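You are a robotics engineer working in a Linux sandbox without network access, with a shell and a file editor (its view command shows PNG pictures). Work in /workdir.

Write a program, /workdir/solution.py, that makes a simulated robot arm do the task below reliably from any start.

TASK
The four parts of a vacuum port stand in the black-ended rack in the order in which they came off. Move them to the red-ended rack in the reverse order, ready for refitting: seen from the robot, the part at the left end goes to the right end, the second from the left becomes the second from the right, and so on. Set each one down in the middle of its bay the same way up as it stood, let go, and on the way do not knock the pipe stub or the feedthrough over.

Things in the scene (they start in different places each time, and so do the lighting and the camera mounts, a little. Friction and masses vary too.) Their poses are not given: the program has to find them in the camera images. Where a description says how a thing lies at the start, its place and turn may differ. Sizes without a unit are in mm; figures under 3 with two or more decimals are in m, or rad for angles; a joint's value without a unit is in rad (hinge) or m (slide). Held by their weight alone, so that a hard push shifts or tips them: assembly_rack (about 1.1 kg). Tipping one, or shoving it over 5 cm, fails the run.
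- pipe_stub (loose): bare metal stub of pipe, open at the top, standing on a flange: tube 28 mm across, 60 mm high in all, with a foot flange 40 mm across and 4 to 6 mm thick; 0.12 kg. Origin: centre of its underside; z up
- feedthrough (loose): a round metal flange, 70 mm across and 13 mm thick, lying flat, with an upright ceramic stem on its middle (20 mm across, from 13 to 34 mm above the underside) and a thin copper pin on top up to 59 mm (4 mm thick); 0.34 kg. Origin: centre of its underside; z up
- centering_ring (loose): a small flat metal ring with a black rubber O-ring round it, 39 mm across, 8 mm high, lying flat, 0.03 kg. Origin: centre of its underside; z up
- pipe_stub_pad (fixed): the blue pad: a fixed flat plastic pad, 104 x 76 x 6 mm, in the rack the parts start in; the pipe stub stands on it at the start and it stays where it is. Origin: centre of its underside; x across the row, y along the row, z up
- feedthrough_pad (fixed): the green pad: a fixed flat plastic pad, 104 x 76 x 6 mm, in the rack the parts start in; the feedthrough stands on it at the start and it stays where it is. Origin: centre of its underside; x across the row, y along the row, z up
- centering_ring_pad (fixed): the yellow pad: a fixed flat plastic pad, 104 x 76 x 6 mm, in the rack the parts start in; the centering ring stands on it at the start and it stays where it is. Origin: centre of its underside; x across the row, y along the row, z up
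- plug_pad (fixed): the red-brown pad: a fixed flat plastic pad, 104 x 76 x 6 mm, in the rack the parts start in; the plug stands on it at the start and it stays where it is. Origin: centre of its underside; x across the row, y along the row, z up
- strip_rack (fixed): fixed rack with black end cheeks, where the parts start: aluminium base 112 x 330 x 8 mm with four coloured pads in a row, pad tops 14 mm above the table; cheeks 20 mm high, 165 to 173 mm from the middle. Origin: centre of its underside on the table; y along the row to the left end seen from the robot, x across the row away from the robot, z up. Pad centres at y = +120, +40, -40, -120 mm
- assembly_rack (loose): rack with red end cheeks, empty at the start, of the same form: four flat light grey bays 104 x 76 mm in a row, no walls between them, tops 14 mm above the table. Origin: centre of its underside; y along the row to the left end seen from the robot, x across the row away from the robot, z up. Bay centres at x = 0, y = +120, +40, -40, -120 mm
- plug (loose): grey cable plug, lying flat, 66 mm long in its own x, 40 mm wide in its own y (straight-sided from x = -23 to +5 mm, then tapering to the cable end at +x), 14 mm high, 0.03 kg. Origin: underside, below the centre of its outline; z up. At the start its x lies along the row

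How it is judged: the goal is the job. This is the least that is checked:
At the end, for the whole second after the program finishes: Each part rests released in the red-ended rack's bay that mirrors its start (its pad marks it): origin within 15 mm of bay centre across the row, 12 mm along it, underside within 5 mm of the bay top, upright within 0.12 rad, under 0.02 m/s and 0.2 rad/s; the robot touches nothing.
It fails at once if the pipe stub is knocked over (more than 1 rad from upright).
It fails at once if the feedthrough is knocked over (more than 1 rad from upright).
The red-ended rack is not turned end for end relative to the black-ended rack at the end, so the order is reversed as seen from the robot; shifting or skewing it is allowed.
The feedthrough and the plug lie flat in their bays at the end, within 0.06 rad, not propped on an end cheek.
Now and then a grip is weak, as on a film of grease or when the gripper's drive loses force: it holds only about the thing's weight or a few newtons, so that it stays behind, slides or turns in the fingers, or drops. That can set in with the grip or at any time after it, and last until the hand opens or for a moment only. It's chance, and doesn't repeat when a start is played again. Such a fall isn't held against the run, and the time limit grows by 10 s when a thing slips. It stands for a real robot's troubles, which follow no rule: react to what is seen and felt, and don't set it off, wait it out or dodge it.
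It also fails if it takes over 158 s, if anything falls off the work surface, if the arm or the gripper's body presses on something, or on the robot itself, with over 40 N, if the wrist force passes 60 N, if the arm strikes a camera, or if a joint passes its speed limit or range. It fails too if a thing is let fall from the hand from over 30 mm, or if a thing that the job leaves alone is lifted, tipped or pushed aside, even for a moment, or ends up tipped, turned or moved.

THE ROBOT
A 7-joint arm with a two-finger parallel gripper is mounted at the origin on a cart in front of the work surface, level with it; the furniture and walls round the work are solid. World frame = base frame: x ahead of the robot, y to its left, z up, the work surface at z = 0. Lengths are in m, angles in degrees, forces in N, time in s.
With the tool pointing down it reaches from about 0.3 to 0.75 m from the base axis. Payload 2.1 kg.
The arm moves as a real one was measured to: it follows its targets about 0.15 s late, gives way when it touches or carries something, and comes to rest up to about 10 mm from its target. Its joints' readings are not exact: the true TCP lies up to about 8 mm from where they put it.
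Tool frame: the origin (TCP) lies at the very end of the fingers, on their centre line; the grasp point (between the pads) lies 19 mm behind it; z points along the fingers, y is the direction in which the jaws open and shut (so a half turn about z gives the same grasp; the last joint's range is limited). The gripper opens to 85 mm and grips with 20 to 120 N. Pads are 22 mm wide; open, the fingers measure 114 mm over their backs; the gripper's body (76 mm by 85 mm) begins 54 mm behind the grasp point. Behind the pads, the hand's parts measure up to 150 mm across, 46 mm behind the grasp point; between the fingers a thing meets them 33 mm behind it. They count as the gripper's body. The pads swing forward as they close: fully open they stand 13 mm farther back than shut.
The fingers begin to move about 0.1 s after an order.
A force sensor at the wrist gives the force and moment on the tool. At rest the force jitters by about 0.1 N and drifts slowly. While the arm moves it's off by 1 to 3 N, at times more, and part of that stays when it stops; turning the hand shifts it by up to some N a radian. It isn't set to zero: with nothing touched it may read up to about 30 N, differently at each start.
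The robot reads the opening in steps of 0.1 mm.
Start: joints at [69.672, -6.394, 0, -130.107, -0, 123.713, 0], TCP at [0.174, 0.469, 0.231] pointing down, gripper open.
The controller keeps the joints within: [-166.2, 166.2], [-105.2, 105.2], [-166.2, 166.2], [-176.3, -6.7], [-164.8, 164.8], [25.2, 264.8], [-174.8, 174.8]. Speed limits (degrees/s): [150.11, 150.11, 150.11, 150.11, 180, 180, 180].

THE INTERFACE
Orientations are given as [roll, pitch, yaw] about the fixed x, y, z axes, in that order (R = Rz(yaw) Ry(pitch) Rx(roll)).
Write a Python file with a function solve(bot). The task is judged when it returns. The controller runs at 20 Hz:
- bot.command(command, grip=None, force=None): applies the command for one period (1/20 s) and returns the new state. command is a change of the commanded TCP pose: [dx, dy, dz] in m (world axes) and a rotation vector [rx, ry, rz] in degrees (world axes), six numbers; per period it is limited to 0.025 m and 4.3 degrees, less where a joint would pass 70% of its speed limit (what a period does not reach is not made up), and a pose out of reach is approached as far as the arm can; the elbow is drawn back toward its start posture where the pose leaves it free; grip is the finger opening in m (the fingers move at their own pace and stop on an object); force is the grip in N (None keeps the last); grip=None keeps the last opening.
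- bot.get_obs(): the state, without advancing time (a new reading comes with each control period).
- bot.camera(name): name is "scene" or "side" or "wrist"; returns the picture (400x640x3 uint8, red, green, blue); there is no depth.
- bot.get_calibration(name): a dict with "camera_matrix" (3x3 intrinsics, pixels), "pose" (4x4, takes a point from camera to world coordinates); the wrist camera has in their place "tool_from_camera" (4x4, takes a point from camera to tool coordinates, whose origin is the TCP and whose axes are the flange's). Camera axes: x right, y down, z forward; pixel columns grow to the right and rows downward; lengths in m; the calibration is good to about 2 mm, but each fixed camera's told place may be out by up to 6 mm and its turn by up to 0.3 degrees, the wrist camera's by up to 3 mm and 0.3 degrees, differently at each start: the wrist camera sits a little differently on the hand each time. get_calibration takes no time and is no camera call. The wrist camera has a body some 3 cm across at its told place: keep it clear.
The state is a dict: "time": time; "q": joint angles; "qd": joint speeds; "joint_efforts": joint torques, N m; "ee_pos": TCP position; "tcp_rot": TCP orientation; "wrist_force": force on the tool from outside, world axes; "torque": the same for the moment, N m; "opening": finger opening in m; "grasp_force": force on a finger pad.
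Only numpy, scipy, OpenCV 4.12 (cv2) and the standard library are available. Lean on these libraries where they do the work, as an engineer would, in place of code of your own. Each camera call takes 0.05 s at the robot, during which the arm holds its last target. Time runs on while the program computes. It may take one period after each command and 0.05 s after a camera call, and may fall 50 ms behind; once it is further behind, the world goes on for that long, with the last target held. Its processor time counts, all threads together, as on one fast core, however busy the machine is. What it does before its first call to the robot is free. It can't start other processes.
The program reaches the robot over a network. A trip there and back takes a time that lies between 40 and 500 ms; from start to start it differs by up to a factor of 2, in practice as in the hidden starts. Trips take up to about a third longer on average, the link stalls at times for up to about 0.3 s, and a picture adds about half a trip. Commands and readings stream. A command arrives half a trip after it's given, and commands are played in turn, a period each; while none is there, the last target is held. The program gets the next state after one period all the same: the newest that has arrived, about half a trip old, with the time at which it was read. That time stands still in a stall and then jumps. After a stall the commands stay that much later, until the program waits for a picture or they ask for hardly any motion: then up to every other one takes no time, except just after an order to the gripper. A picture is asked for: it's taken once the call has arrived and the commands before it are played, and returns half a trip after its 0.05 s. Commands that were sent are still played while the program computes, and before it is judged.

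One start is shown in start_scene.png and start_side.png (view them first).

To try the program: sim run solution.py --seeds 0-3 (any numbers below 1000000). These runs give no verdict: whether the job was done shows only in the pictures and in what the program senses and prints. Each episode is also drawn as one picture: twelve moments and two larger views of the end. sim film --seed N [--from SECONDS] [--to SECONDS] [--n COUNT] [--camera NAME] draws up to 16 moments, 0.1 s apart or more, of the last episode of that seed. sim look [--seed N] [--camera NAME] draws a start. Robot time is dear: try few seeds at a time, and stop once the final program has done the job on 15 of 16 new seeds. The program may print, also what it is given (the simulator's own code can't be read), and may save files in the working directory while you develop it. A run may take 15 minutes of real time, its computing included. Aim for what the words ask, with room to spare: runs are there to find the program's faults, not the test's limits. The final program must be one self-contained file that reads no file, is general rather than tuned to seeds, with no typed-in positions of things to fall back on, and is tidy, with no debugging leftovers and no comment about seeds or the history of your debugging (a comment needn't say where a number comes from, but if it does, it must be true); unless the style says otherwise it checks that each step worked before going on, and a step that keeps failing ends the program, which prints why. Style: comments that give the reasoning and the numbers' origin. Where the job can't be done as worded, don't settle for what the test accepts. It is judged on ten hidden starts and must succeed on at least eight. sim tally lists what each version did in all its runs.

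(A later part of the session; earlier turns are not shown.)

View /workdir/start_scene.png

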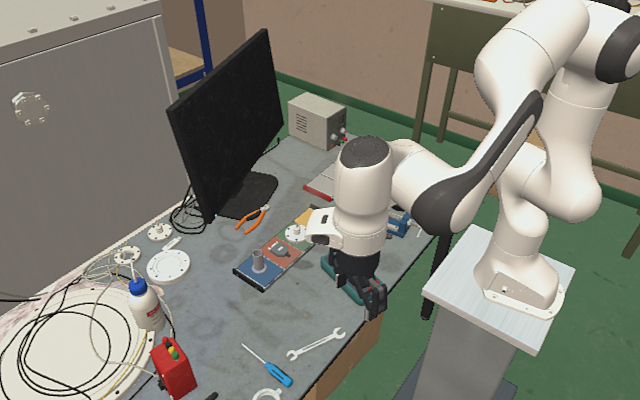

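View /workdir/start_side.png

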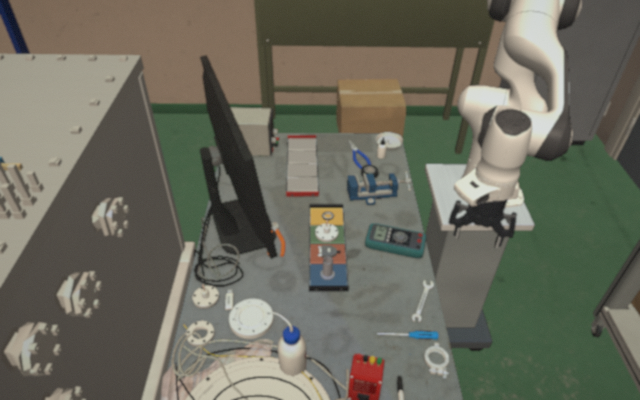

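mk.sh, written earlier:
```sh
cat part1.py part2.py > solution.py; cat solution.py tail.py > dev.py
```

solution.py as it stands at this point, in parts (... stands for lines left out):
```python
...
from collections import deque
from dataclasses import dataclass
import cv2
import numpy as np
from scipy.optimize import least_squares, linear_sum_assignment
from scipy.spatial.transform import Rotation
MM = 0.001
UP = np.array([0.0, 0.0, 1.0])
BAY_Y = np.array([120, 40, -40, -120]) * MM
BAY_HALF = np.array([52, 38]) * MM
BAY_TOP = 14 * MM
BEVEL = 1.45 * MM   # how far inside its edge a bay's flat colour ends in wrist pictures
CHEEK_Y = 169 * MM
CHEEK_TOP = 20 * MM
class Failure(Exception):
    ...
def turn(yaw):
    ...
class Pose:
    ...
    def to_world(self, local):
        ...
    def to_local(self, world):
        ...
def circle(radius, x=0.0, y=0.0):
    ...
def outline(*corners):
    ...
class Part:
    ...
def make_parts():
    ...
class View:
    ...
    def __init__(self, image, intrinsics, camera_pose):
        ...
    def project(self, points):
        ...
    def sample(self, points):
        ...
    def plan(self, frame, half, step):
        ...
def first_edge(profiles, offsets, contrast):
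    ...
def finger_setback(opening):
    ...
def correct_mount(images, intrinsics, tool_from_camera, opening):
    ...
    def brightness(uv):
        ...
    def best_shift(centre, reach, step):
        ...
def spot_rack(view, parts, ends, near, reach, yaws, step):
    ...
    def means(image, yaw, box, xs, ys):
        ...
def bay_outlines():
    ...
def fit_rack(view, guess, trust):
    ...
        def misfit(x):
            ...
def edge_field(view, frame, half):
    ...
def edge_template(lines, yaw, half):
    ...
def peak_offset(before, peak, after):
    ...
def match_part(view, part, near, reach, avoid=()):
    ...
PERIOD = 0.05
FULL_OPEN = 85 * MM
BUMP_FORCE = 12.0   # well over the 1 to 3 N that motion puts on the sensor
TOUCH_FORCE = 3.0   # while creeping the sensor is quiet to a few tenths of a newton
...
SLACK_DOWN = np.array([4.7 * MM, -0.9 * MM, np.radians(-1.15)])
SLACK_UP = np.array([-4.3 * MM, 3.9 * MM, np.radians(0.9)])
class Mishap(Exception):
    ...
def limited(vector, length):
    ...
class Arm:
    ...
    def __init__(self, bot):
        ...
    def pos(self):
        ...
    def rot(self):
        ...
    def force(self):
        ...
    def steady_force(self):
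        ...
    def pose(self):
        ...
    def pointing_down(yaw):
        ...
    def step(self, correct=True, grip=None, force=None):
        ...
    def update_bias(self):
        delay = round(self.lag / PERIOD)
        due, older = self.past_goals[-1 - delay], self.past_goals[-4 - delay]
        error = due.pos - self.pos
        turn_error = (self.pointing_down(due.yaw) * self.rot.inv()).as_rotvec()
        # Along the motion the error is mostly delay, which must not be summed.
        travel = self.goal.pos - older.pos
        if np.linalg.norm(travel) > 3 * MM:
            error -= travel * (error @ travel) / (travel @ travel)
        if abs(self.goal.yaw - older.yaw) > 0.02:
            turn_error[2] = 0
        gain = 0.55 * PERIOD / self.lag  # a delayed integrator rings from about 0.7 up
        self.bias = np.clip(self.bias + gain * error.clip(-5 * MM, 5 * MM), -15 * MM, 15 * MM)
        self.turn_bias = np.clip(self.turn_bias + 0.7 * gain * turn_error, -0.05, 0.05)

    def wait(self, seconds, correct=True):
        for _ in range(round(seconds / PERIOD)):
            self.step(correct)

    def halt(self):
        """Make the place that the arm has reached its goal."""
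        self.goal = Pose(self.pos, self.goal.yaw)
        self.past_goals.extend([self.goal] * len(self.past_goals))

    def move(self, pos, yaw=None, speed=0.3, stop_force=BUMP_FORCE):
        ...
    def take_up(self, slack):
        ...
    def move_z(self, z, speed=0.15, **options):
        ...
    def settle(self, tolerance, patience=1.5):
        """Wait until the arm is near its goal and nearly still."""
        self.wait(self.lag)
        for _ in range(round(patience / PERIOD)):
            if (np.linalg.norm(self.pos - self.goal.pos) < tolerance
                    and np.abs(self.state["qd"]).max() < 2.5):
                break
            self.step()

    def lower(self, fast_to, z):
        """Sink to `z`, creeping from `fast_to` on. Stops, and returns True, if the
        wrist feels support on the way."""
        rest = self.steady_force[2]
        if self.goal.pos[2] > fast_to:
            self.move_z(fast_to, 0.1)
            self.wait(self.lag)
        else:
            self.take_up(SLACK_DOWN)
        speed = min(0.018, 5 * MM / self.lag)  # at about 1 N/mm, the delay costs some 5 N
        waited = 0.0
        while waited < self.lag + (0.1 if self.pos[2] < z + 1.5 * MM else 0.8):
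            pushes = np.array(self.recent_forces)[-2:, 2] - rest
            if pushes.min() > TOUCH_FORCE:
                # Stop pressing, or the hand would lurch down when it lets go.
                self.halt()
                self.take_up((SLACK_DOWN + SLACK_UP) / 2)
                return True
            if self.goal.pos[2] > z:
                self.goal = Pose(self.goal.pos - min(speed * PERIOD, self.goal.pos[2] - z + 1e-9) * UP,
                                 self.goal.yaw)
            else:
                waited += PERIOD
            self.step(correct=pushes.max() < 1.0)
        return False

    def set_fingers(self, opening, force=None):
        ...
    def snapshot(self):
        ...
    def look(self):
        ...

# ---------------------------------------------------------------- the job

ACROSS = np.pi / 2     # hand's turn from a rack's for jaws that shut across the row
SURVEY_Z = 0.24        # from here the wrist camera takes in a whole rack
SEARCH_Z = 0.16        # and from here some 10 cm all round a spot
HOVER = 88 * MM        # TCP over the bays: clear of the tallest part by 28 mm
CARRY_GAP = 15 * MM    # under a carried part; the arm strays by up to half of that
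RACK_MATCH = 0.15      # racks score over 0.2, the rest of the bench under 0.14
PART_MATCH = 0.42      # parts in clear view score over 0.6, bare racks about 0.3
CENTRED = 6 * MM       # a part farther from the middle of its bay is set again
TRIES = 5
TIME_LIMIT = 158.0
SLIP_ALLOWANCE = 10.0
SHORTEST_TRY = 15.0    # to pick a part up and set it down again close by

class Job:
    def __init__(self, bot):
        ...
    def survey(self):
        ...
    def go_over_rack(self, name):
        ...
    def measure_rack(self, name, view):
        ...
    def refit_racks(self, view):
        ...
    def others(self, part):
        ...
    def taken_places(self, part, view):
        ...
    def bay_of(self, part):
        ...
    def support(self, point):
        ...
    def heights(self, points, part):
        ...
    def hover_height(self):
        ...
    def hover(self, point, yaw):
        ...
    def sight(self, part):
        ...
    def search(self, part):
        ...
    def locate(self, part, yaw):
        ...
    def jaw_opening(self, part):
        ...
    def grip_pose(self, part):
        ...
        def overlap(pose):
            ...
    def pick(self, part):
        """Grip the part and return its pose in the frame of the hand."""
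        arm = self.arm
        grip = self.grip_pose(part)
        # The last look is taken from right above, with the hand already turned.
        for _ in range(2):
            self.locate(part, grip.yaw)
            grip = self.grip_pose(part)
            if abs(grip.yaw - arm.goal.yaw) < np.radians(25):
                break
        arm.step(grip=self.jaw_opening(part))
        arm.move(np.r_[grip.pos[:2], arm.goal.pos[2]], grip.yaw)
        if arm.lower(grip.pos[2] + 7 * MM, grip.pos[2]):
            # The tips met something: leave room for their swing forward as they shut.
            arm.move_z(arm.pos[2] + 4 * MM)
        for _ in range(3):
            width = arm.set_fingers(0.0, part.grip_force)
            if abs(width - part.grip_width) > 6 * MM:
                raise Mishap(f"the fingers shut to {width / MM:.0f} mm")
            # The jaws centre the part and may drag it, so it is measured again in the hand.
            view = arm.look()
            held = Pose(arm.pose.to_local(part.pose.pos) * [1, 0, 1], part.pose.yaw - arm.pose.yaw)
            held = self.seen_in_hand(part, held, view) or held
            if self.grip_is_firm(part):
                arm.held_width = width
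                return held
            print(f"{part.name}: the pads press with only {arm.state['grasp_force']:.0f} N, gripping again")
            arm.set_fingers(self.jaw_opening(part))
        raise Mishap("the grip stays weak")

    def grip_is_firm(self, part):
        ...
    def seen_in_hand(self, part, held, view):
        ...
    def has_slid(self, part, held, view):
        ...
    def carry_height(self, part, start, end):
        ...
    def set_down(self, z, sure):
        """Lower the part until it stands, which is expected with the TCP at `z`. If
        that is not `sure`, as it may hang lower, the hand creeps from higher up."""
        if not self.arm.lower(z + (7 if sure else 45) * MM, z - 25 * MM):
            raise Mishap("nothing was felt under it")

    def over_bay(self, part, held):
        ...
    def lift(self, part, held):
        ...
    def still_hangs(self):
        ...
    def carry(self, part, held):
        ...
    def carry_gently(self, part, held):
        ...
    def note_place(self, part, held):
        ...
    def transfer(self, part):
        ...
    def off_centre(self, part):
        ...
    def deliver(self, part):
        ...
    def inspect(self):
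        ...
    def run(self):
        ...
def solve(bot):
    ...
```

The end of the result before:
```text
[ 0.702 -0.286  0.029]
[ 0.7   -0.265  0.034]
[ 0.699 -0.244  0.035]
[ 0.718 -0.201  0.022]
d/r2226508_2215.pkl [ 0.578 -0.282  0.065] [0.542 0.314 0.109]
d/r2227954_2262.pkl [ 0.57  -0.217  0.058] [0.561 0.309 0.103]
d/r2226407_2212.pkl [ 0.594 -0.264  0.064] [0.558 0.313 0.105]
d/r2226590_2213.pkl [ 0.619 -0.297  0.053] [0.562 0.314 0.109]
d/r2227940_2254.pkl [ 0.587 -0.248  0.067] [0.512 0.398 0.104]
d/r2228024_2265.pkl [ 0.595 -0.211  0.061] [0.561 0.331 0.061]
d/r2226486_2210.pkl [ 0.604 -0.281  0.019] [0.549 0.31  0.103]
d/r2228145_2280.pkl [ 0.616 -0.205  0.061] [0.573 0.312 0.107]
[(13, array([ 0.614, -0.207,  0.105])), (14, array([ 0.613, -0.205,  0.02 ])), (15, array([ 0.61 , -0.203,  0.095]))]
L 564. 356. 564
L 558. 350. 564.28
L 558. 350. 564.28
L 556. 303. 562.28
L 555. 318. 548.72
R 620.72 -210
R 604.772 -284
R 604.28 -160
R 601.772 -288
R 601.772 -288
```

```bash
cd /workdir; python3 - <<'E'
s=open('part2.py').read()
def sub(a,b):
    global s
    assert s.count(a)==1,a;s=s.replace(a,b)
sub('''            self.move_z(fast_to, 0.1)
            self.wait(self.lag)
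''','''            self.move_z(fast_to, 0.09)
            self.settle(2.5 * MM, patience=0.8)
''')
sub("grip.pos[2] + 7 * MM, grip.pos[2]","grip.pos[2] + CREEP, grip.pos[2]")
sub("z + (7 if sure else 45) * MM","z + (CREEP if sure else 45 * MM)")
sub("RACK_MATCH = 0.15 ","CREEP = 15 * MM        # the hand lines up this far above its mark: over cheeks and flanges\nRACK_MATCH = 0.15 ")
sub('''    def wait(self, seconds, correct=True):
        for _ in range(round(seconds / PERIOD)):
            self.step(correct)

''','')
sub("        self.wait(self.lag)\n","        for _ in range(round(self.lag / PERIOD)):\n            self.step()\n")
open('part2.py','w').write(s)
E
sh mk.sh; cat solution.py
```

```text
"""Move the four parts of a vacuum port to the red-ended rack, in reverse order.

The side camera finds both racks roughly; the wrist camera measures them, and
each part, from close by. Every wrist measurement is made in the frame of the
arm's own readings, near the place where it is used, so that the error of those
readings mostly cancels. Each part is gripped, carried low, set down by touch
and then looked at; one that slipped or stands off-centre is picked up again.

Lengths are in m, angles in rad, forces in N. Sizes of racks, parts and hand are
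those of the task description unless a comment says otherwise.
"""
from collections import deque
from dataclasses import dataclass

import cv2
import numpy as np
from scipy.optimize import least_squares, linear_sum_assignment
from scipy.spatial.transform import Rotation

MM = 0.001
UP = np.array([0.0, 0.0, 1.0])

BAY_Y = np.array([120, 40, -40, -120]) * MM
BAY_HALF = np.array([52, 38]) * MM
BAY_TOP = 14 * MM
BEVEL = 1.45 * MM   # how far inside its edge a bay's flat colour ends in wrist pictures
CHEEK_Y = 169 * MM
CHEEK_TOP = 20 * MM


class Failure(Exception):
    """A step keeps failing and the job cannot go on."""


def turn(yaw):
    c, s = np.cos(yaw), np.sin(yaw)
    return np.array([[c, -s, 0], [s, c, 0], [0, 0, 1]])


@dataclass
class Pose:
    """Place and turn of something that lies level."""
    pos: np.ndarray
    yaw: float = 0.0

    def to_world(self, local):
        return self.pos + np.asarray(local) @ turn(self.yaw).T

    def to_local(self, world):
        return (np.asarray(world) - self.pos) @ turn(self.yaw)


# ---------------------------------------------------------------- the parts

def circle(radius, x=0.0, y=0.0):
    a = np.linspace(0, 2 * np.pi, 49)
    return np.c_[x + radius * np.cos(a), y + radius * np.sin(a)]


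def outline(*corners):
    return np.array(corners + corners[:1], float)


@dataclass
class Part:
    name: str
    pad_colour: tuple   # log(R/G) and log(B/G) of its pad, less the mean of the four pads
    height: float
    radius: float       # of the circle that holds its outline
    grip_width: float
    grip_height: float  # of the finger tips above its underside
    grip_x: float       # where the pads take it, along its own x
    grip_force: float
    edges: dict         # height -> visible outlines at that height, all in mm
    period: float       # turn after which it looks the same; 0 if round
    pose: Pose = None   # of its origin, where last seen
    slot: int = None    # index of the pad it starts on


def make_parts():
    """The pad colours, and the details that the description leaves out (bolt holes, the
    ring's metal, the plug's taper and label), are measured in wrist pictures."""
    holes = [circle(3.2, 29.6 * np.cos(a), 29.6 * np.sin(a)) for a in np.arange(6) * np.pi / 3]
    plug_edges = {
        14: [outline((-23, -20), (5, -20), (21.5, -9), (21.5, 9), (5, 20), (-23, 20)),
             outline((-5.5, -8.5), (3, -8.5), (3, 8.5), (-5.5, 8.5))],
        9: [np.array([(22, -4.3), (33, -4.3), (33, 4.3), (22, 4.3)])]}
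    return [
        # Held low on the tube, which still ends 10 mm short of the palm. The rim
        # counts threefold, as the foot can have the very grey of a bay.
        Part("pipe stub", (-0.26, 0.41), 60 * MM, 20 * MM, 28 * MM, 18 * MM, 0.0, 50,
             {60: [circle(13.8), circle(13.3), circle(12.8)], 5: [circle(20)]}, 0.0),
        # Held by the stem, as the flange leaves the open jaws only 7 mm a side;
        # the pin ends 9 mm short of the palm.
        Part("feedthrough", (-0.20, -0.04), 59 * MM, 35 * MM, 20 * MM, 16 * MM, 0.0, 60,
             {13: [circle(35)] + holes}, np.pi / 3),
        # The tips have to reach below the O-ring's equator, 4 mm up; a hard grip
        # so far out would splay them.
        Part("centering ring", (0.07, -0.36), 8 * MM, 20 * MM, 39 * MM, 2 * MM, 0.0, 30,
             {4: [circle(19.5)], 8: [circle(16.2), circle(12.5)]}, 0.0),
        # The 22 mm pads stay on the straight sides, as near the middle as they can.
        Part("plug", (0.40, -0.01), 14 * MM, 38 * MM, 40 * MM, 3 * MM, -6 * MM, 40,
             plug_edges, 2 * np.pi),
    ]


# ---------------------------------------------------------------- perception

class View:
    """A picture with the pose of its camera."""

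    def __init__(self, image, intrinsics, camera_pose):
        self.image = image.astype(np.float32)
        self.centre = camera_pose[:3, 3]
        self.projection = intrinsics @ np.linalg.inv(camera_pose)[:3]

    def project(self, points):
        h = points @ self.projection[:, :3].T + self.projection[:, 3]
        return h[..., :2] / h[..., 2:]

    def sample(self, points):
        """Colours at a 2-D array of points; NaN outside the picture."""
        uv = self.project(points).astype(np.float32)
        return cv2.remap(self.image, uv, None, cv2.INTER_LINEAR, borderValue=(np.nan,) * 3)

    def plan(self, frame, half, step):
        """Plan view of the level plane through `frame`: columns run along its x,
        rows along its y, `half` = (columns, rows) to either side of its origin."""
        axes = turn(frame.yaw) * step
        corner = frame.pos - axes[:, :2] @ half
        plane = np.vstack([np.c_[axes[:, :2], corner], [0, 0, 1]])
        return cv2.warpPerspective(
            self.image, self.projection @ plane, tuple(2 * int(h) + 1 for h in half),
            flags=cv2.INTER_LINEAR | cv2.WARP_INVERSE_MAP, borderMode=cv2.BORDER_REPLICATE)


def first_edge(profiles, offsets, contrast):
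    """Offset at which each colour profile first departs from its starting colour
    by `contrast` grey levels; NaN where it does not, or does so at once."""
    change = np.linalg.norm(profiles - profiles[:, :2].mean(1, keepdims=True), axis=2)
    after = np.argmax(change > contrast, axis=1)
    rows = np.arange(len(change))
    low, high = change[rows, after - 1], change[rows, after]
    share = (contrast - low) / np.maximum(high - low, 1e-6)
    return np.where(after >= 3, offsets[after - 1] + share * (offsets[1] - offsets[0]), np.nan)


def finger_setback(opening):
    """How far the tips stand behind the TCP. They swing on an arc, here one that
    gives the stated 13 mm when open and is flat near shut."""
    return np.sqrt(0.0575 ** 2 - 0.0055 ** 2) - np.sqrt(0.0575 ** 2 - (opening / 2 - 0.0055) ** 2)


def correct_mount(images, intrinsics, tool_from_camera, opening):
    """Shift the wrist camera's told place until the black inner faces of the open
    pads lie where the pictures show them. Returns None if they are not found."""
    tip = -finger_setback(opening)
    points, tangents, inward = [], [], []
    for y in (-opening / 2, opening / 2):
        for s in np.linspace(0, 1, 12):
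            points += [(-0.006 + 0.012 * s, y, tip), (-0.011, y, tip - 0.006 - 0.026 * s),
                       (0.011, y, tip - 0.006 - 0.016 * s)]
            tangents += [(1, 0, 0), (0, 0, 1), (0, 0, 1)]
            inward += [(0, 0, -1), (1, 0, 0), (-1, 0, 0)]
    points, tangents, inward = (np.array(a, float) for a in (points, tangents, inward))
    # The fingers are the same in all pictures, so the brightest value of each
    # pixel keeps them dark and drops whatever dark thing passed behind them.
    view = View(np.max(images, axis=0), intrinsics, tool_from_camera)
    grey = np.log(cv2.GaussianBlur(view.image.mean(2), (0, 0), 0.6) + 20)
    along = view.project(points + MM * tangents) - view.project(points)
    normal = along[:, ::-1] * [1, -1] / np.linalg.norm(along, axis=1, keepdims=True)
    normal *= -np.sign(np.sum(normal * (view.project(points + MM * inward) - view.project(points)),
                              axis=1, keepdims=True))

    def brightness(uv):
        return cv2.remap(grey, uv.astype(np.float32), None, cv2.INTER_LINEAR)

    def best_shift(centre, reach, step):
        axis = np.arange(-reach, reach + step / 2, step)
        shifts = centre + np.stack(np.meshgrid(axis, axis, axis), -1).reshape(-1, 3)
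        uv = view.project(points - shifts[:, None])
        rise = np.clip(brightness(uv + normal) - brightness(uv - normal), -1, 1).mean(1)
        return shifts[rise.argmax()], rise.max()

    shift, _ = best_shift(np.zeros(3), 6 * MM, 0.75 * MM)
    shift, rise = best_shift(shift, 1 * MM, 0.2 * MM)
    if rise < 0.25:
        return None
    corrected = tool_from_camera.copy()
    corrected[:3, 3] += shift
    return corrected


def spot_rack(view, parts, ends, near, reach, yaws, step):
    """Rough pose of the rack with "red" or "black" `ends`, within `reach` (x, y) of `near`.

    Only differences of log colour within the rack are used: tint and strength of
    the light cancel in them, and haze only scales them. Returns the pose (origin at
    the height of the bays), its score, and how well each part's pad colour fits each bay."""
    margin = np.ceil(np.array([0.07, 0.2]) / step).astype(int)
    inner = np.ceil(np.array(reach) / step).astype(int)
    half = inner + margin
    r, g, b = cv2.split(np.log(view.plan(Pose(near), half, step) + 10))
    chroma = np.dstack([r - g, b - g])
    cheek_colour = r - (g + b) / 2 if ends == "red" else -(r + g + b) / 3
    pad_colours = np.array([p.pad_colour for p in parts], np.float32)
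    pad_colours /= np.linalg.norm(pad_colours, axis=1, keepdims=True)

    def means(image, yaw, box, xs, ys):
        """For every place of the rack, the mean of `image` in a box at each x and y of it."""
        spin = cv2.getRotationMatrix2D(tuple(map(float, half)), np.degrees(yaw), 1)
        turned = cv2.warpAffine(image, spin, image.shape[1::-1], borderMode=cv2.BORDER_REPLICATE)
        blurred = cv2.blur(turned, tuple(int(size / step) | 1 for size in box))
        width, height = 2 * inner + 1
        return np.array([[blurred[margin[1] + round(y / step):, margin[0] + round(x / step):]
                          [:height, :width] for y in ys] for x in xs])

    best = (None, -np.inf, None)
    for yaw in yaws:
        # Both ends of both cheeks must stand out from what lies before and behind them.
        rows = [side * CHEEK_Y + d for d in (0, -16 * MM, 16 * MM) for side in (1, -1)]
        bars = means(cheek_colour, yaw, (36 * MM, 8 * MM), (-38 * MM, 38 * MM), rows)
        bars = bars[:, :2] - (bars[:, 2:4] + bars[:, 4:]) / 2
        score, fits = (bars.min((0, 1)) + bars.mean((0, 1))).clip(0) / 2, None
        if ends == "black":
            # Each pad colour must show at both rims of a bay, where no part covers it.
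            rims = means(chroma, yaw, (12 * MM, 64 * MM), (-44 * MM, 44 * MM), BAY_Y)
            fits = ((rims - rims.mean(1, keepdims=True)) @ pad_colours.T).min(0)
            score = np.sqrt(score * fits.max(0).min(-1).clip(0))
        else:
            score = np.minimum(score, 2 * bars.min((0, 1)))
        row, column = np.unravel_index(score.argmax(), score.shape)
        if score[row, column] > best[1]:
            pos = Pose(near, yaw).to_world([(column - inner[0]) * step, (row - inner[1]) * step, 0])
            best = (Pose(pos, yaw), score[row, column], None if fits is None else fits[:, row, column].T)
    return best


def bay_outlines():
    """Points on the edges of the four bays, their outward normals and their bays."""
    points, normals, bays = [], [], []
    for bay, y in enumerate(BAY_Y):
        for normal in np.array([(1, 0), (-1, 0), (0, 1), (0, -1)]):
            for s in np.linspace(-0.85, 0.85, 12):
                points.append([*((normal + s * normal[::-1]) * (BAY_HALF - BEVEL) + (0, y)), 0])
                normals.append([*normal, 0])
                bays.append(bay)
    return np.array(points), np.array(normals, float), np.array(bays)


def fit_rack(view, guess, trust):
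    """Refine a rack's pose, height included, on the edges of its bays. `trust` is
    the likely error of the guess. Returns None if too few edges agree."""
    points, normals, bays = bay_outlines()
    start = np.array([*guess.pos, guess.yaw])
    spread = np.array([trust, trust, trust, trust / CHEEK_Y])
    x = start
    for reach in (8 * MM, 5 * MM, 3.5 * MM):
        pose = Pose(x[:3], x[3])
        offsets = np.arange(-reach, reach, 0.4 * MM)
        profiles = view.sample(pose.to_world(points[:, None] + offsets[:, None] * normals[:, None]))
        found = first_edge(profiles, offsets, 24)
        # A profile that does not start on its bay's colour is hidden by a part or a finger.
        for bay in range(4):
            mine = (bays == bay) & np.isfinite(found)
            if mine.any():
                colour = profiles[mine, 0]
                hidden = np.linalg.norm(colour - np.median(colour, axis=0), axis=1) > 45
                found[np.flatnonzero(mine)[hidden | (colour.max(1) < 60)]] = np.nan
        seen = np.isfinite(found)
        if seen.sum() < 30:
            return None
        rays = pose.to_world(points[seen] + found[seen, None] * normals[seen]) - view.centre

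        def misfit(x):
            hits = view.centre + rays * (x[2] - view.centre[2]) / rays[:, 2:]
            local = Pose(x[:3], x[3]).to_local(hits) - points[seen]
            return np.r_[np.sum(local * normals[seen], axis=1) / MM, (x - start) / spread]

        fit = least_squares(misfit, x, loss="soft_l1" if reach > 6 * MM else "cauchy",
                            f_scale=0.7, x_scale=spread)
        x = fit.x
    agree = np.abs(fit.fun[:-4]) < 1.2
    across = normals[seen, 0] != 0
    if agree.mean() < 0.5 or min((agree & across).sum(), (agree & ~across).sum()) < 12:
        return None
    return Pose(x[:3], x[3])


def edge_field(view, frame, half):
    """Edge directions on a 1 mm plan view, as (cos, sin) of twice their angle so that
    it does not matter which side is darker. Strong edges count hardly more than
    faint ones, as grey parts have to be found on grey."""
    plan = view.plan(frame, 2 * half, MM / 2)
    gx, gy = (cv2.Sobel(plan, cv2.CV_32F, *d, scale=1 / 8) for d in ((1, 0), (0, 1)))
    xx, yy, xy = (cv2.GaussianBlur(p.sum(2), (0, 0), 0.8)[::2, ::2]
                  for p in (gx * gx, gy * gy, gx * gy))
    return np.dstack([xx - yy, 2 * xy]) / (xx + yy + 5.0 ** 2)[..., None]


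def edge_template(lines, yaw, half):
    """The edge field that the outlines would give, weighted by their length."""
    template = np.zeros((2 * half + 1, 2 * half + 1, 2), np.float32)
    total = 0.0
    for line in lines:
        line = line @ turn(yaw)[:2, :2].T
        run = np.r_[0, np.cumsum(np.linalg.norm(np.diff(line, axis=0), axis=1))]
        stations = np.linspace(0, run[-1], int(3 * run[-1]))
        dense = np.c_[np.interp(stations, run, line[:, 0]), np.interp(stations, run, line[:, 1])]
        dx, dy = np.diff(dense, axis=0).T
        angle = 2 * np.arctan2(dx, -dy)
        column, row = np.rint((dense[1:] + dense[:-1]) / 2 + half).astype(int).T
        np.add.at(template, (row, column), np.c_[np.cos(angle), np.sin(angle)] * stations[1])
        total += run[-1]
    return template, total


def peak_offset(before, peak, after):
< truncated lines 319-637 >
..., rack.yaw)
                pose, score = match_part(view, part, pad.pos, 20 * MM)
                # From this slant a tall part may hide its neighbour; the close look settles it.
                part.pose = pose if score > PART_MATCH else pad
        return True

    def refit_racks(self, view):
        """Measure again whichever rack the hand is over."""
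        for name, rack in self.racks.items():
            if np.all(np.abs(rack.to_local(self.arm.pos)[:2]) < (0.1, 0.19)):
                self.racks[name] = fit_rack(view, rack, 3 * MM) or rack

    def others(self, part):
        return [p for p in self.parts if p is not part]

    def taken_places(self, part, view):
        """Where the other parts are, and where their round edges would pass for those
        of a round `part`: in line with the camera, but at that part's height."""
        places = []
        for other in self.others(part):
            places.append(other.pose.pos)
            if not part.period:
                mine = view.centre[2] - other.pose.pos[2] - max(part.edges) * MM
                theirs = view.centre[2] - other.pose.pos[2] - max(other.edges) * MM
                places.append(view.centre + (other.pose.pos - view.centre) * mine / theirs)
        return places

    def bay_of(self, part):
        return self.racks["red"].to_world([0, -BAY_Y[part.slot], 0])

    def support(self, point):
        """The point of the rack or bench that lies under `point`."""
        rack = min(self.racks.values(), key=lambda r: np.linalg.norm(r.pos[:2] - point[:2]))
        on_rack = np.all(np.abs(rack.to_local(point)[:2]) < (56 * MM, 173 * MM))
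        return np.r_[point[:2], rack.pos[2] - (0 if on_rack else BAY_TOP)]

    def heights(self, points, part):
        """Top of the racks and of the parts other than `part` at these places."""
        top = np.zeros(len(points))
        for rack in self.racks.values():
            x, y, _ = np.abs(rack.to_local(points)).T
            rise = np.where(y > 163 * MM, CHEEK_TOP - BAY_TOP, 0)
            top = np.maximum(top, np.where((x < 58 * MM) & (y < 175 * MM), rack.pos[2] + rise, 0))
        for other in self.others(part):
            inside = np.linalg.norm(points[:, :2] - other.pose.pos[:2], axis=1) < other.radius
            top = np.maximum(top, np.where(inside, other.pose.pos[2] + other.height, 0))
        return top

    def hover_height(self):
        return max(rack.pos[2] for rack in self.racks.values()) + HOVER

    def hover(self, point, yaw):
        """Bring the hand over `point`, above everything in the racks."""
        z = self.hover_height()
        if self.arm.goal.pos[2] < z - 10 * MM:
            self.arm.move_z(z)
        self.arm.move(np.r_[point[:2], z], yaw, 0.35)
        self.arm.settle(4 * MM)

    def sight(self, part):
        """Look for the part close to where it should be; returns whether it is there."""
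        view = self.arm.look()
        self.refit_racks(view)
        pose, score = match_part(view, part, self.support(part.pose.pos), 20 * MM,
                                 self.taken_places(part, view))
        if score > PART_MATCH:
            part.pose = pose
        return score > PART_MATCH

    def search(self, part):
        """Find a dropped part: about the place where it was lost, then along the racks."""
        lost = part.pose.pos
        spots = [lost] + [r.to_world([0, y, 0]) for r in self.racks.values() for y in (-0.1, 0.1)]
        spots.append((self.racks["black"].pos + self.racks["red"].pos) / 2)
        rejected = []
        yaw = self.racks["red"].yaw + ACROSS
        for spot in sorted(spots, key=lambda s: np.linalg.norm(s - lost)):
            # With the camera nearly straight above, the part's unknown level hardly matters.
            over = spot - 0.6 * turn(yaw) @ self.arm.mount[:3, 3]
            self.arm.move(np.r_[over[:2], SEARCH_Z], yaw)
            self.arm.settle(5 * MM)
            view = self.arm.look()
            for _ in range(2):
                avoid = self.taken_places(part, view) + rejected
                levels = (self.racks["red"].pos[2] - depth for depth in (0, BAY_TOP))
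                pose, score = max((match_part(view, part, np.r_[spot[:2], z], 0.1, avoid) for z in levels),
                                  key=lambda match: match[1])
                if score < PART_MATCH:
                    break
                # A look-alike of another height is not at the same place from a second viewpoint.
                part.pose = pose
                self.hover(pose.pos, yaw)
                if self.sight(part) and np.linalg.norm((part.pose.pos - pose.pos)[:2]) < 10 * MM:
                    return
                rejected.append(pose.pos)
        raise Failure(f"the {part.name} is not to be found upright on or near the racks")

    def locate(self, part, yaw):
        """Go over the part and measure it."""
        self.hover(part.pose.pos, yaw)
        if not self.sight(part):
            print(f"{part.name}: not where it should be, searching")
            self.search(part)

    # -- handling

    def jaw_opening(self, part):
        return part.grip_width + (30 if part.height > 20 * MM else 22) * MM

    def grip_pose(self, part):
        """TCP pose for the grip. The jaws shut across the row, where there are no
        neighbours, unless the part's shape or something in the way asks otherwise."""
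        point = part.pose.to_world([part.grip_x, 0, part.grip_height - finger_setback(part.grip_width)])
        rack = min(self.racks.values(), key=lambda r: np.linalg.norm(r.pos - point))
        if part.period == 2 * np.pi:
            # Of the two equal grips, the one from -40 to 140 degrees suits the last joint.
            return Pose(point, (part.pose.yaw + np.radians(40)) % np.pi - np.radians(40))
        half = self.jaw_opening(part) / 2
        x, y = (a.ravel() for a in np.meshgrid(np.linspace(-0.015, 0.015, 5),
                                               np.linspace(-half - 0.035, half + 0.035, 41)))
        # The fingers' backs slope out from the tips to the knuckles, 65 mm up.
        underside = np.interp(np.abs(y), (half + 0.012, half + 0.035), (0, 0.065))

        def overlap(pose):
            hand = pose.to_world(np.c_[x, y, underside])
            return np.maximum(self.heights(hand, part) - hand[:, 2], 0).sum()

        return min((Pose(point, rack.yaw + ACROSS + np.radians(a))
                    for a in (0, -20, 20, -45, 45, -70, -90, -110)), key=overlap)

    def pick(self, part):
        """Grip the part and return its pose in the frame of the hand."""
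        arm = self.arm
        grip = self.grip_pose(part)
        # The last look is taken from right above, with the hand already turned.
        for _ in range(2):
            self.locate(part, grip.yaw)
            grip = self.grip_pose(part)
            if abs(grip.yaw - arm.goal.yaw) < np.radians(25):
                break
        arm.step(grip=self.jaw_opening(part))
        arm.move(np.r_[grip.pos[:2], arm.goal.pos[2]], grip.yaw)
        if arm.lower(grip.pos[2] + CREEP, grip.pos[2]):
            # The tips met something: leave room for their swing forward as they shut.
            arm.move_z(arm.pos[2] + 4 * MM)
        for _ in range(3):
            width = arm.set_fingers(0.0, part.grip_force)
            if abs(width - part.grip_width) > 6 * MM:
                raise Mishap(f"the fingers shut to {width / MM:.0f} mm")
            # The jaws centre the part and may drag it, so it is measured again in the hand.
            view = arm.look()
            held = Pose(arm.pose.to_local(part.pose.pos) * [1, 0, 1], part.pose.yaw - arm.pose.yaw)
            held = self.seen_in_hand(part, held, view) or held
            if self.grip_is_firm(part):
                arm.held_width = width
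                return held
            print(f"{part.name}: the pads press with only {arm.state['grasp_force']:.0f} N, gripping again")
            arm.set_fingers(self.jaw_opening(part))
        raise Mishap("the grip stays weak")

    def grip_is_firm(self, part):
        """A sound grip reads within a tenth of the force asked for."""
        return self.arm.state["grasp_force"] > 0.75 * part.grip_force

    def seen_in_hand(self, part, held, view):
        """The part's pose in the hand's frame, if the picture shows it near `held`."""
        hand = self.arm.pose
        pose, score = match_part(view, part, hand.to_world(held.pos), 8 * MM)
        # The fingers hide up to half of its edges.
        return Pose(hand.to_local(pose.pos), pose.yaw - hand.yaw) if score > 0.3 else None

    def has_slid(self, part, held, view):
        """The camera looks in at a slant, so a part that sinks 5 mm seems to shift 2.5 mm."""
        seen = self.seen_in_hand(part, held, view)
        return seen is None or np.linalg.norm(seen.pos - held.pos) > 2.5 * MM

    def carry_height(self, part, start, end):
        """The lowest level of the part's underside that clears what lies on the way."""
        line = np.linspace(start, end, 60)
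        # At speed, away from both ends, the arm strays up to 20 mm sideways.
        from_end = np.minimum(*(np.linalg.norm((line - p)[:, :2], axis=1) for p in (start, end)))
        reach = max(part.radius, part.grip_width / 2 + 18 * MM) + np.minimum(from_end / 4, 20 * MM)
        disc = np.pad(np.vstack([circle(r) for r in (0.4, 0.7, 1)]), ((0, 0), (0, 1)))
        points = (line[:, None] + reach[:, None, None] * disc).reshape(-1, 3)
        return max(self.heights(points, part).max(), start[2], end[2]) + CARRY_GAP

    def set_down(self, z, sure):
        """Lower the part until it stands, which is expected with the TCP at `z`. If
        that is not `sure`, as it may hang lower, the hand creeps from higher up."""
        if not self.arm.lower(z + (CREEP if sure else 45 * MM), z - 25 * MM):
            raise Mishap("nothing was felt under it")

    def over_bay(self, part, held):
        """TCP pose at which the held part stands in the middle of its bay."""
        yaw = self.racks["red"].yaw + ACROSS
        return Pose(self.bay_of(part) - turn(yaw) @ held.pos, yaw)

    def lift(self, part, held):
        """Raise the part to its carrying height. If it does not come along as it was
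        gripped, put it back and return False."""
        arm, start = self.arm, self.arm.pos
        try:
            arm.move_z(self.carry_height(part, part.pose.pos, self.bay_of(part)) - held.pos[2])
            arm.settle(3 * MM)
            if self.has_slid(part, held, arm.look()):
                raise Mishap("it slid in the fingers")
            if not self.grip_is_firm(part):
                raise Mishap("the grip has weakened")
            return True
        except Mishap as mishap:
            print(f"{part.name}: {mishap}")
        if self.still_hangs():
            self.set_down(start[2], sure=False)
        return False

    def still_hangs(self):
        """After a mishap: whether the fingers hold anything, if only the feedthrough's pin."""
        if self.arm.set_fingers(0.0) > 1.5 * MM:
            return True
        self.deadline += SLIP_ALLOWANCE
        return False

    def carry(self, part, held):
        """Take the lifted part to its bay and stand it there."""
        arm, z = self.arm, self.arm.goal.pos[2]
        goal = self.over_bay(part, held)
        arm.move(np.r_[goal.pos[:2], z], goal.yaw)
        arm.settle(5 * MM)
        view = arm.look()
        self.refit_racks(view)
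        slid = self.has_slid(part, held, view)
        goal = self.over_bay(part, held)
        arm.move(np.r_[goal.pos[:2], z])
        self.set_down(goal.pos[2], sure=not slid)

    def carry_gently(self, part, held):
        """Take a badly held part to its bay, with room below for it to hang lower."""
        arm, goal = self.arm, self.over_bay(part, held)
        z = self.carry_height(part, arm.pos * [1, 1, 0], self.bay_of(part)) + part.height
        arm.move_z(z, stop_force=2 * BUMP_FORCE)
        arm.move(np.r_[goal.pos[:2], z], goal.yaw, 0.15)
        arm.settle(3 * MM)
        self.set_down(goal.pos[2], sure=False)

    def note_place(self, part, held):
        """Take the part to be under the hand."""
        hand = self.arm.pose
        part.pose = Pose(self.support(hand.to_world(held.pos)), hand.yaw + held.yaw)

    def transfer(self, part):
        """One try at moving the part; it ends with the hand open and raised."""
        arm = self.arm
        try:
            held = self.pick(part)
            if not self.lift(part, held):
                return
            try:
                self.carry(part, held)
            except Mishap as mishap:
                print(f"{part.name}: {mishap}")
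                self.note_place(part, held)
                if not self.still_hangs():
                    return
                self.carry_gently(part, held)
            self.note_place(part, held)
        finally:
            arm.set_fingers(self.jaw_opening(part))
            arm.halt()
            arm.move_z(max(arm.pos[2], self.hover_height()), stop_force=3 * BUMP_FORCE)
            arm.step(grip=FULL_OPEN)

    def off_centre(self, part):
        return np.linalg.norm((part.pose.pos - self.bay_of(part))[:2])

    def deliver(self, part):
        """Bring the part to the middle of its bay, and see that it stands there."""
        for _ in range(TRIES):
            if self.arm.state["time"] > self.deadline - SHORTEST_TRY:
                raise Failure(f"no time is left to move the {part.name}")
            try:
                self.transfer(part)
                self.locate(part, self.arm.goal.yaw)
            except Mishap as mishap:
                print(f"{part.name}: {mishap}")
                continue
            print(f"{part.name}: {self.off_centre(part) / MM:.1f} mm from the middle of its bay")
            if self.off_centre(part) < CENTRED:
                return
        raise Failure(f"the {part.name} is not in its bay after {TRIES} tries")

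    def inspect(self):
        """A later part may have nudged an earlier one or the rack, so look at all again."""
        report = []
        for part in sorted(self.parts, key=lambda p: p.slot):
            self.locate(part, self.racks["red"].yaw + ACROSS)
            # The 2 mm keep the scatter of the measurement from calling for a new grip.
            if self.off_centre(part) > CENTRED + 2 * MM:
                self.deliver(part)
            report.append(f"{part.name} {self.off_centre(part) / MM:.1f}")
        print("Done; mm from the middle of the bay:", ", ".join(report))

    def run(self):
        self.survey()
        # The plug goes last: if it lies across the row, the jaws have to open along
        # the row, where its neighbours stood. It is set down with the jaws across.
        for part in self.parts:
            self.deliver(part)
        self.inspect()


def solve(bot):
    try:
        Job(bot).run()
    except (Failure, Mishap) as reason:
        print(f"Stopped: {reason}")
```

```bash
cd /workdir; python3 - <<'E'
def edit(f,pairs):
    s=open(f).read()
    for a,b in pairs:
        assert s.count(a)==1,a;s=s.replace(a,b)
    open(f,'w').write(s)
edit('part1.py',[("""Each part is gripped, carried low, set down by touch
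and then looked at; one that slipped or stands off-centre is picked up again.""","""Each part is gripped, carried no higher than needed, set
down by touch and then looked at. A grip that feels weak is taken anew, and a
part that slipped or stands off-centre is picked up again."""),
("np.zeros(3), 6 * MM, 0.75","np.zeros(3), 7.5 * MM, 0.75"),
("""        else:
            score = np.minimum""","""        else:
            # With no pads to vouch for it, not one of the four ends may be missing.
            score = np.minimum""")])
edit('part2.py',[("# a delayed integrator rings from about 0.7 up","# a delayed integrator goes unstable at pi/2"),
("the arm strays by up to half of that","the arm strays by about half of that"),
("bare racks about 0.3","bare racks under 0.4")])
E
sh mk.sh; sed -n 322,560p solution.py; sim run solution.py --seeds 100-107 2>&1
```

```text
    return float(np.clip((after - before) / max(2 * (2 * peak - before - after), 1e-9), -0.5, 0.5))


def match_part(view, part, near, reach, avoid=()):
    """Best pose of an upright part whose underside is level with `near` and within
    `reach` of it, and its score: 1 if all of its edges show. The places in
    `avoid` are left out."""
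    size, span = int(part.radius / MM) + 2, int(reach / MM)
    half = np.array([size + span] * 2)
    fields = {h: edge_field(view, Pose(near + h * MM * UP), half) for h in part.edges}
    step = np.radians(4)
    yaws = np.arange(max(1, round(part.period / step))) * step
    scores = []
    for yaw in yaws:
        layers = [(fields[h], *edge_template(lines, yaw, size)) for h, lines in part.edges.items()]
        scores.append(sum(cv2.matchTemplate(f, t, cv2.TM_CCORR) for f, t, _ in layers)
                      / sum(length for _, _, length in layers))
    scores = np.array(scores)
    grid = np.stack(np.meshgrid(*[np.arange(-span, span + 1) * MM] * 2), -1) + near[:2]
    free = np.zeros(grid.shape[:2], bool)
    free[1:-1, 1:-1] = True
    for place in avoid:
        free &= np.linalg.norm(grid - place[:2], axis=2) > 15 * MM
    k, row, column = np.unravel_index(np.where(free, scores, -1).argmax(), scores.shape)
    fine = [peak_offset(*scores[k, row, column - 1:column + 2]),
            peak_offset(*scores[k, row - 1:row + 2, column])]
    by_yaw = scores[:, row - 1:row + 2, column - 1:column + 2].max((1, 2))
    yaw = yaws[k] + step * peak_offset(*by_yaw.take([k - 1, k, k + 1], mode="wrap"))
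    return Pose(np.r_[grid[row, column] + np.array(fine) * MM, near[2]], yaw), scores[k, row, column]


# ---------------------------------------------------------------- the arm

PERIOD = 0.05
FULL_OPEN = 85 * MM
BUMP_FORCE = 12.0   # well over the 1 to 3 N that motion puts on the sensor
TOUCH_FORCE = 3.0   # while creeping the sensor is quiet to a few tenths of a newton

# What joint friction leaves between command and arm after a slow vertical move, as
# measured at 0.6 m reach: outward, upward, and tilt about the level axis across the arm.
SLACK_DOWN = np.array([4.7 * MM, -0.9 * MM, np.radians(-1.15)])
SLACK_UP = np.array([-4.3 * MM, 3.9 * MM, np.radians(0.9)])


class Mishap(Exception):
    """This try at a part went wrong; another may work."""


def limited(vector, length):
    return vector * min(1.0, length / max(np.linalg.norm(vector), 1e-12))


class Arm:
    """Straight moves with the hand pointing down.

    Joint friction leaves the arm several mm and a degree or two off its target, so
    the error that the readings show is summed into a bias on the commanded pose.
    Before a vertical move the bias is preset, or the hand would veer by some 10 mm
    while the joints reverse one after the other."""

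    def __init__(self, bot):
        self.bot = bot
        self.state = bot.get_obs()
        self.goal = Pose(self.pos, np.radians(self.state["tcp_rot"][2]))
        self.sent_pos, self.sent_rot = self.pos, self.rot
        self.bias, self.turn_bias = np.zeros(3), np.zeros(3)
        self.past_goals = deque([self.goal] * 30, maxlen=30)
        self.recent_forces = deque([self.force], maxlen=7)
        self.lag = 0.4          # from an order to its reading; measured on long moves
        self.held_width = None  # the opening on the part in hand
        calibration = bot.get_calibration("wrist")
        self.intrinsics = np.array(calibration["camera_matrix"])
        self.mount = np.array(calibration["tool_from_camera"])

    @property
    def pos(self):
        return np.array(self.state["ee_pos"])

    @property
    def rot(self):
        return Rotation.from_euler("xyz", self.state["tcp_rot"], degrees=True)

    @property
    def force(self):
        return np.array(self.state["wrist_force"])

    @property
    def steady_force(self):
        return np.median(self.recent_forces, axis=0)

    @property
    def pose(self):
        x_axis = self.rot.apply([1, 0, 0])
        return Pose(self.pos, np.arctan2(x_axis[1], x_axis[0]))

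    @staticmethod
    def pointing_down(yaw):
        return Rotation.from_euler("xyz", [np.pi, 0, yaw])

    def step(self, correct=True, grip=None, force=None):
        """One control period toward the goal."""
        wanted = Rotation.from_rotvec(self.turn_bias) * self.pointing_down(self.goal.yaw)
        # The controller drops what exceeds 25 mm or 4.3 degrees; here it is sent later.
        shift = limited(self.goal.pos + self.bias - self.sent_pos, 21 * MM)
        swing = limited((wanted * self.sent_rot.inv()).as_rotvec(degrees=True), 4.0)
        self.sent_pos = self.sent_pos + shift
        self.sent_rot = Rotation.from_rotvec(swing, degrees=True) * self.sent_rot
        before = self.state["time"]
        self.state = self.bot.command(np.r_[shift, swing], grip=grip, force=force)
        self.past_goals.append(self.goal)
        if correct and self.state["time"] > before:
            self.update_bias()
        self.recent_forces.append(self.force)
        if self.held_width and self.state["opening"] < self.held_width - 4 * MM:
            self.held_width = None
            raise Mishap("it slipped out of the grip")

    def update_bias(self):
        delay = round(self.lag / PERIOD)
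        due, older = self.past_goals[-1 - delay], self.past_goals[-4 - delay]
        error = due.pos - self.pos
        turn_error = (self.pointing_down(due.yaw) * self.rot.inv()).as_rotvec()
        # Along the motion the error is mostly delay, which must not be summed.
        travel = self.goal.pos - older.pos
        if np.linalg.norm(travel) > 3 * MM:
            error -= travel * (error @ travel) / (travel @ travel)
        if abs(self.goal.yaw - older.yaw) > 0.02:
            turn_error[2] = 0
        gain = 0.55 * PERIOD / self.lag  # a delayed integrator goes unstable at pi/2
        self.bias = np.clip(self.bias + gain * error.clip(-5 * MM, 5 * MM), -15 * MM, 15 * MM)
        self.turn_bias = np.clip(self.turn_bias + 0.7 * gain * turn_error, -0.05, 0.05)

    def halt(self):
        """Make the place that the arm has reached its goal."""
        self.goal = Pose(self.pos, self.goal.yaw)
        self.past_goals.extend([self.goal] * len(self.past_goals))

    def move(self, pos, yaw=None, speed=0.3, stop_force=BUMP_FORCE):
        """Go there along a line with a cosine ramp that peaks at `speed`."""
        start, rest_force = self.goal, self.steady_force
        way = np.asarray(pos) - start.pos
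        swing = 0.0 if yaw is None else yaw - start.yaw
        length = np.linalg.norm(way)
        # Peaks of 1.2 m/s2 and 75 degrees/s; the latter is within the 86 allowed.
        seconds = max(np.pi / 2 * length / speed, np.pi * np.sqrt(length / 2 / 1.2),
                      np.pi / 2 * abs(swing) / np.radians(75), 0.2)
        count = int(np.ceil(seconds / PERIOD))
        for i in range(1, count + 1):
            share = (1 - np.cos(np.pi * i / count)) / 2
            self.goal = Pose(start.pos + share * way, start.yaw + share * swing)
            self.step()
            if i == int(0.6 * count) and length > 0.2:
                behind = (self.goal.pos - self.pos) @ way / length
                self.lag = np.clip((self.lag + behind / (np.pi / 2 * length / seconds)) / 2, 0.2, 1.0)
            # Turning the hand shifts the reading too; a single high one may be a jolt.
            pushes = np.linalg.norm(np.array(self.recent_forces)[-2:] - rest_force, axis=1)
            if pushes.min() > stop_force + 3 * abs(swing):
                self.halt()
                raise Mishap("the hand met something on its way")

    def take_up(self, slack):
        """Preset the bias in the arm's vertical plane, over three periods."""
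        outward = np.r_[self.goal.pos[:2], 0] / np.linalg.norm(self.goal.pos[:2])
        across = np.cross(UP, outward)
        change = slack - [self.bias @ outward, self.bias[2], self.turn_bias @ across]
        for _ in range(3):
            self.bias = self.bias + (change[0] * outward + change[1] * UP) / 3
            self.turn_bias = self.turn_bias + change[2] * across / 3
            self.step(correct=False)

    def move_z(self, z, speed=0.15, **options):
        self.take_up(SLACK_UP if z > self.goal.pos[2] else SLACK_DOWN)
        self.move(np.r_[self.goal.pos[:2], z], speed=speed, **options)

    def settle(self, tolerance, patience=1.5):
        """Wait until the arm is near its goal and nearly still."""
        for _ in range(round(self.lag / PERIOD)):
            self.step()
        for _ in range(round(patience / PERIOD)):
            if (np.linalg.norm(self.pos - self.goal.pos) < tolerance
                    and np.abs(self.state["qd"]).max() < 2.5):
                break
            self.step()

    def lower(self, fast_to, z):
        """Sink to `z`, creeping from `fast_to` on. Stops, and returns True, if the
        wrist feels support on the way."""
        rest = self.steady_force[2]
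        if self.goal.pos[2] > fast_to:
            self.move_z(fast_to, 0.09)
            self.settle(2.5 * MM, patience=0.8)
        else:
            self.take_up(SLACK_DOWN)
        speed = min(0.018, 5 * MM / self.lag)  # at about 1 N/mm, the delay costs some 5 N
        waited = 0.0
        while waited < self.lag + (0.1 if self.pos[2] < z + 1.5 * MM else 0.8):
            pushes = np.array(self.recent_forces)[-2:, 2] - rest
            if pushes.min() > TOUCH_FORCE:
                # Stop pressing, or the hand would lurch down when it lets go.
                self.halt()
                self.take_up((SLACK_DOWN + SLACK_UP) / 2)
                return True
            if self.goal.pos[2] > z:
                self.goal = Pose(self.goal.pos - min(speed * PERIOD, self.goal.pos[2] - z + 1e-9) * UP,
                                 self.goal.yaw)
            else:
                waited += PERIOD
            self.step(correct=pushes.max() < 1.0)
        return False

    def set_fingers(self, opening, force=None):
        """Move the fingers and wait until they have stopped. The bias is held, as
        it would fight whatever the hand rests on."""
        self.held_width = None
        self.step(False, opening, force)
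        recent = deque(maxlen=3)
        for _ in range(60):
            before = self.state["time"]
            self.step(False)
            if self.state["time"] > before:
                recent.append(self.state["opening"])
            arrived = abs(self.state["opening"] - opening) < MM
            blocked = self.state["opening"] > opening and self.state["grasp_force"] > 10
            if (arrived or blocked) and len(recent) == 3 and np.ptp(recent) < 0.3 * MM:
                break
        return self.state["opening"]

    def snapshot(self):
        """A wrist picture and the tool pose at which it was taken."""
        image = self.bot.camera("wrist")
        self.state = self.bot.get_obs()
        tool = np.eye(4)
        tool[:3, :3], tool[:3, 3] = self.rot.as_matrix(), self.pos
        return image, tool

    def look(self):
        image, tool = self.snapshot()
        return View(image, self.intrinsics, tool @ self.mount)

seed 100: ran (91.57 s, 1.72 s of it while the program computed)
  peaks (forces smoothed over 0.04 s; joint_speed as a share of its limit): {'wrist_N': 8.86, 'joint_speed': 0.62}
  printed:
    pipe stub: 1.1 mm from the middle of its bay
    feedthrough: 1.2 mm from the middle of its bay
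    centering ring: 1.7 mm from the middle of its bay
    plug: 1.8 mm from the middle of its bay
    Done; mm from the middle of the bay: centering ring 1.6, pipe stub 1.2, feedthrough 1.2, plug 2.0
seed 101: ran (92.47 s, 1.77 s of it while the program computed)
  peaks (forces smoothed over 0.04 s; joint_speed as a share of its limit): {'wrist_N': 8.41, 'joint_speed': 0.34}
  printed:
    pipe stub: 3.2 mm from the middle of its bay
    feedthrough: 1.4 mm from the middle of its bay
    centering ring: 3.2 mm from the middle of its bay
    plug: 0.8 mm from the middle of its bay
    Done; mm from the middle of the bay: plug 1.0, feedthrough 1.3, centering ring 3.0, pipe stub 3.3
seed 102: ran (108.01 s, 2.71 s of it while the program computed)
  peaks (forces smoothed over 0.04 s; joint_speed as a share of its limit): {'wrist_N': 10.58, 'joint_speed': 0.56}
  printed:
    pipe stub: 3.2 mm from the middle of its bay
    feedthrough: 2.2 mm from the middle of its bay
    centering ring: 3.5 mm from the middle of its bay
    plug: the grip has weakened
    plug: 372.0 mm from the middle of its bay
    plug: 1.5 mm from the middle of its bay
    Done; mm from the middle of the bay: pipe stub 3.3, feedthrough 2.2, plug 1.7, centering ring 3.4
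seed 103: ran (89.38 s, 1.81 s of it while the program computed)
  peaks (forces smoothed over 0.04 s; joint_speed as a share of its limit): {'wrist_N': 9.09, 'joint_speed': 0.37}
  printed:
    pipe stub: 1.5 mm from the middle of its bay
    feedthrough: 1.9 mm from the middle of its bay
    centering ring: 3.1 mm from the middle of its bay
    plug: 0.6 mm from the middle of its bay
    Done; mm from the middle of the bay: pipe stub 1.4, plug 0.6, feedthrough 1.8, centering ring 3.0
seed 104: ran (93.21 s, 1.82 s of it while the program computed)
  peaks (forces smoothed over 0.04 s; joint_speed as a share of its limit): {'wrist_N': 7.57, 'joint_speed': 0.55}
  printed:
    pipe stub: 1.1 mm from the middle of its bay
    feedthrough: 5.0 mm from the middle of its bay
    centering ring: 1.2 mm from the middle of its bay
    plug: 1.1 mm from the middle of its bay
    Done; mm from the middle of the bay: feedthrough 5.1, pipe stub 1.3, centering ring 1.2, plug 1.0
seed 105: ran (93.56 s, 1.79 s of it while the program computed)
  peaks (forces smoothed over 0.04 s; joint_speed as a share of its limit): {'wrist_N': 7.6, 'joint_speed': 0.51}
  printed:
    pipe stub: 1.9 mm from the middle of its bay
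    feedthrough: 2.9 mm from the middle of its bay
    centering ring: 2.0 mm from the middle of its bay
    plug: 1.6 mm from the middle of its bay
    Done; mm from the middle of the bay: plug 1.5, pipe stub 2.1, centering ring 1.9, feedthrough 2.9
seed 106: ran (95.26 s, 1.94 s of it while the program computed)
  peaks (forces smoothed over 0.04 s; joint_speed as a share of its limit): {'wrist_N': 9.04, 'joint_speed': 0.34}
  printed:
    pipe stub: 2.3 mm from the middle of its bay
    feedthrough: the pads press with only 36 N, gripping again
    feedthrough: the pads press with only 20 N, gripping again
    feedthrough: 1.8 mm from the middle of its bay
    centering ring: 2.6 mm from the middle of its bay
    plug: 1.7 mm from the middle of its bay
    Done; mm from the middle of the bay: feedthrough 1.8, pipe stub 2.1, plug 1.6, centering ring 2.5
seed 107: ran (85.44 s, 2.11 s of it while the program computed)
  peaks (forces smoothed over 0.04 s; joint_speed as a share of its limit): {'wrist_N': 8.2, 'joint_speed': 0.57}
  printed:
    pipe stub: 0.4 mm from the middle of its bay
    feedthrough: 1.6 mm from the middle of its bay
    centering ring: 1.6 mm from the middle of its bay
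    plug: 0.9 mm from the middle of its bay
    Done; mm from the middle of the bay: centering ring 1.5, plug 0.8, feedthrough 1.6, pipe stub 0.6
seed 100 drawn, picture: /workdir/pics/film_57_100.png
seed 101 drawn, picture: /workdir/pics/film_57_101.png
seed 102 drawn, picture: /workdir/pics/film_57_102.png
seed 103 drawn, picture: /workdir/pics/film_57_103.png
seed 104 drawn, picture: /workdir/pics/film_57_104.png
seed 105 drawn, picture: /workdir/pics/film_57_105.png
seed 106 drawn, picture: /workdir/pics/film_57_106.png
seed 107 drawn, picture: /workdir/pics/film_57_107.png
8 run
```

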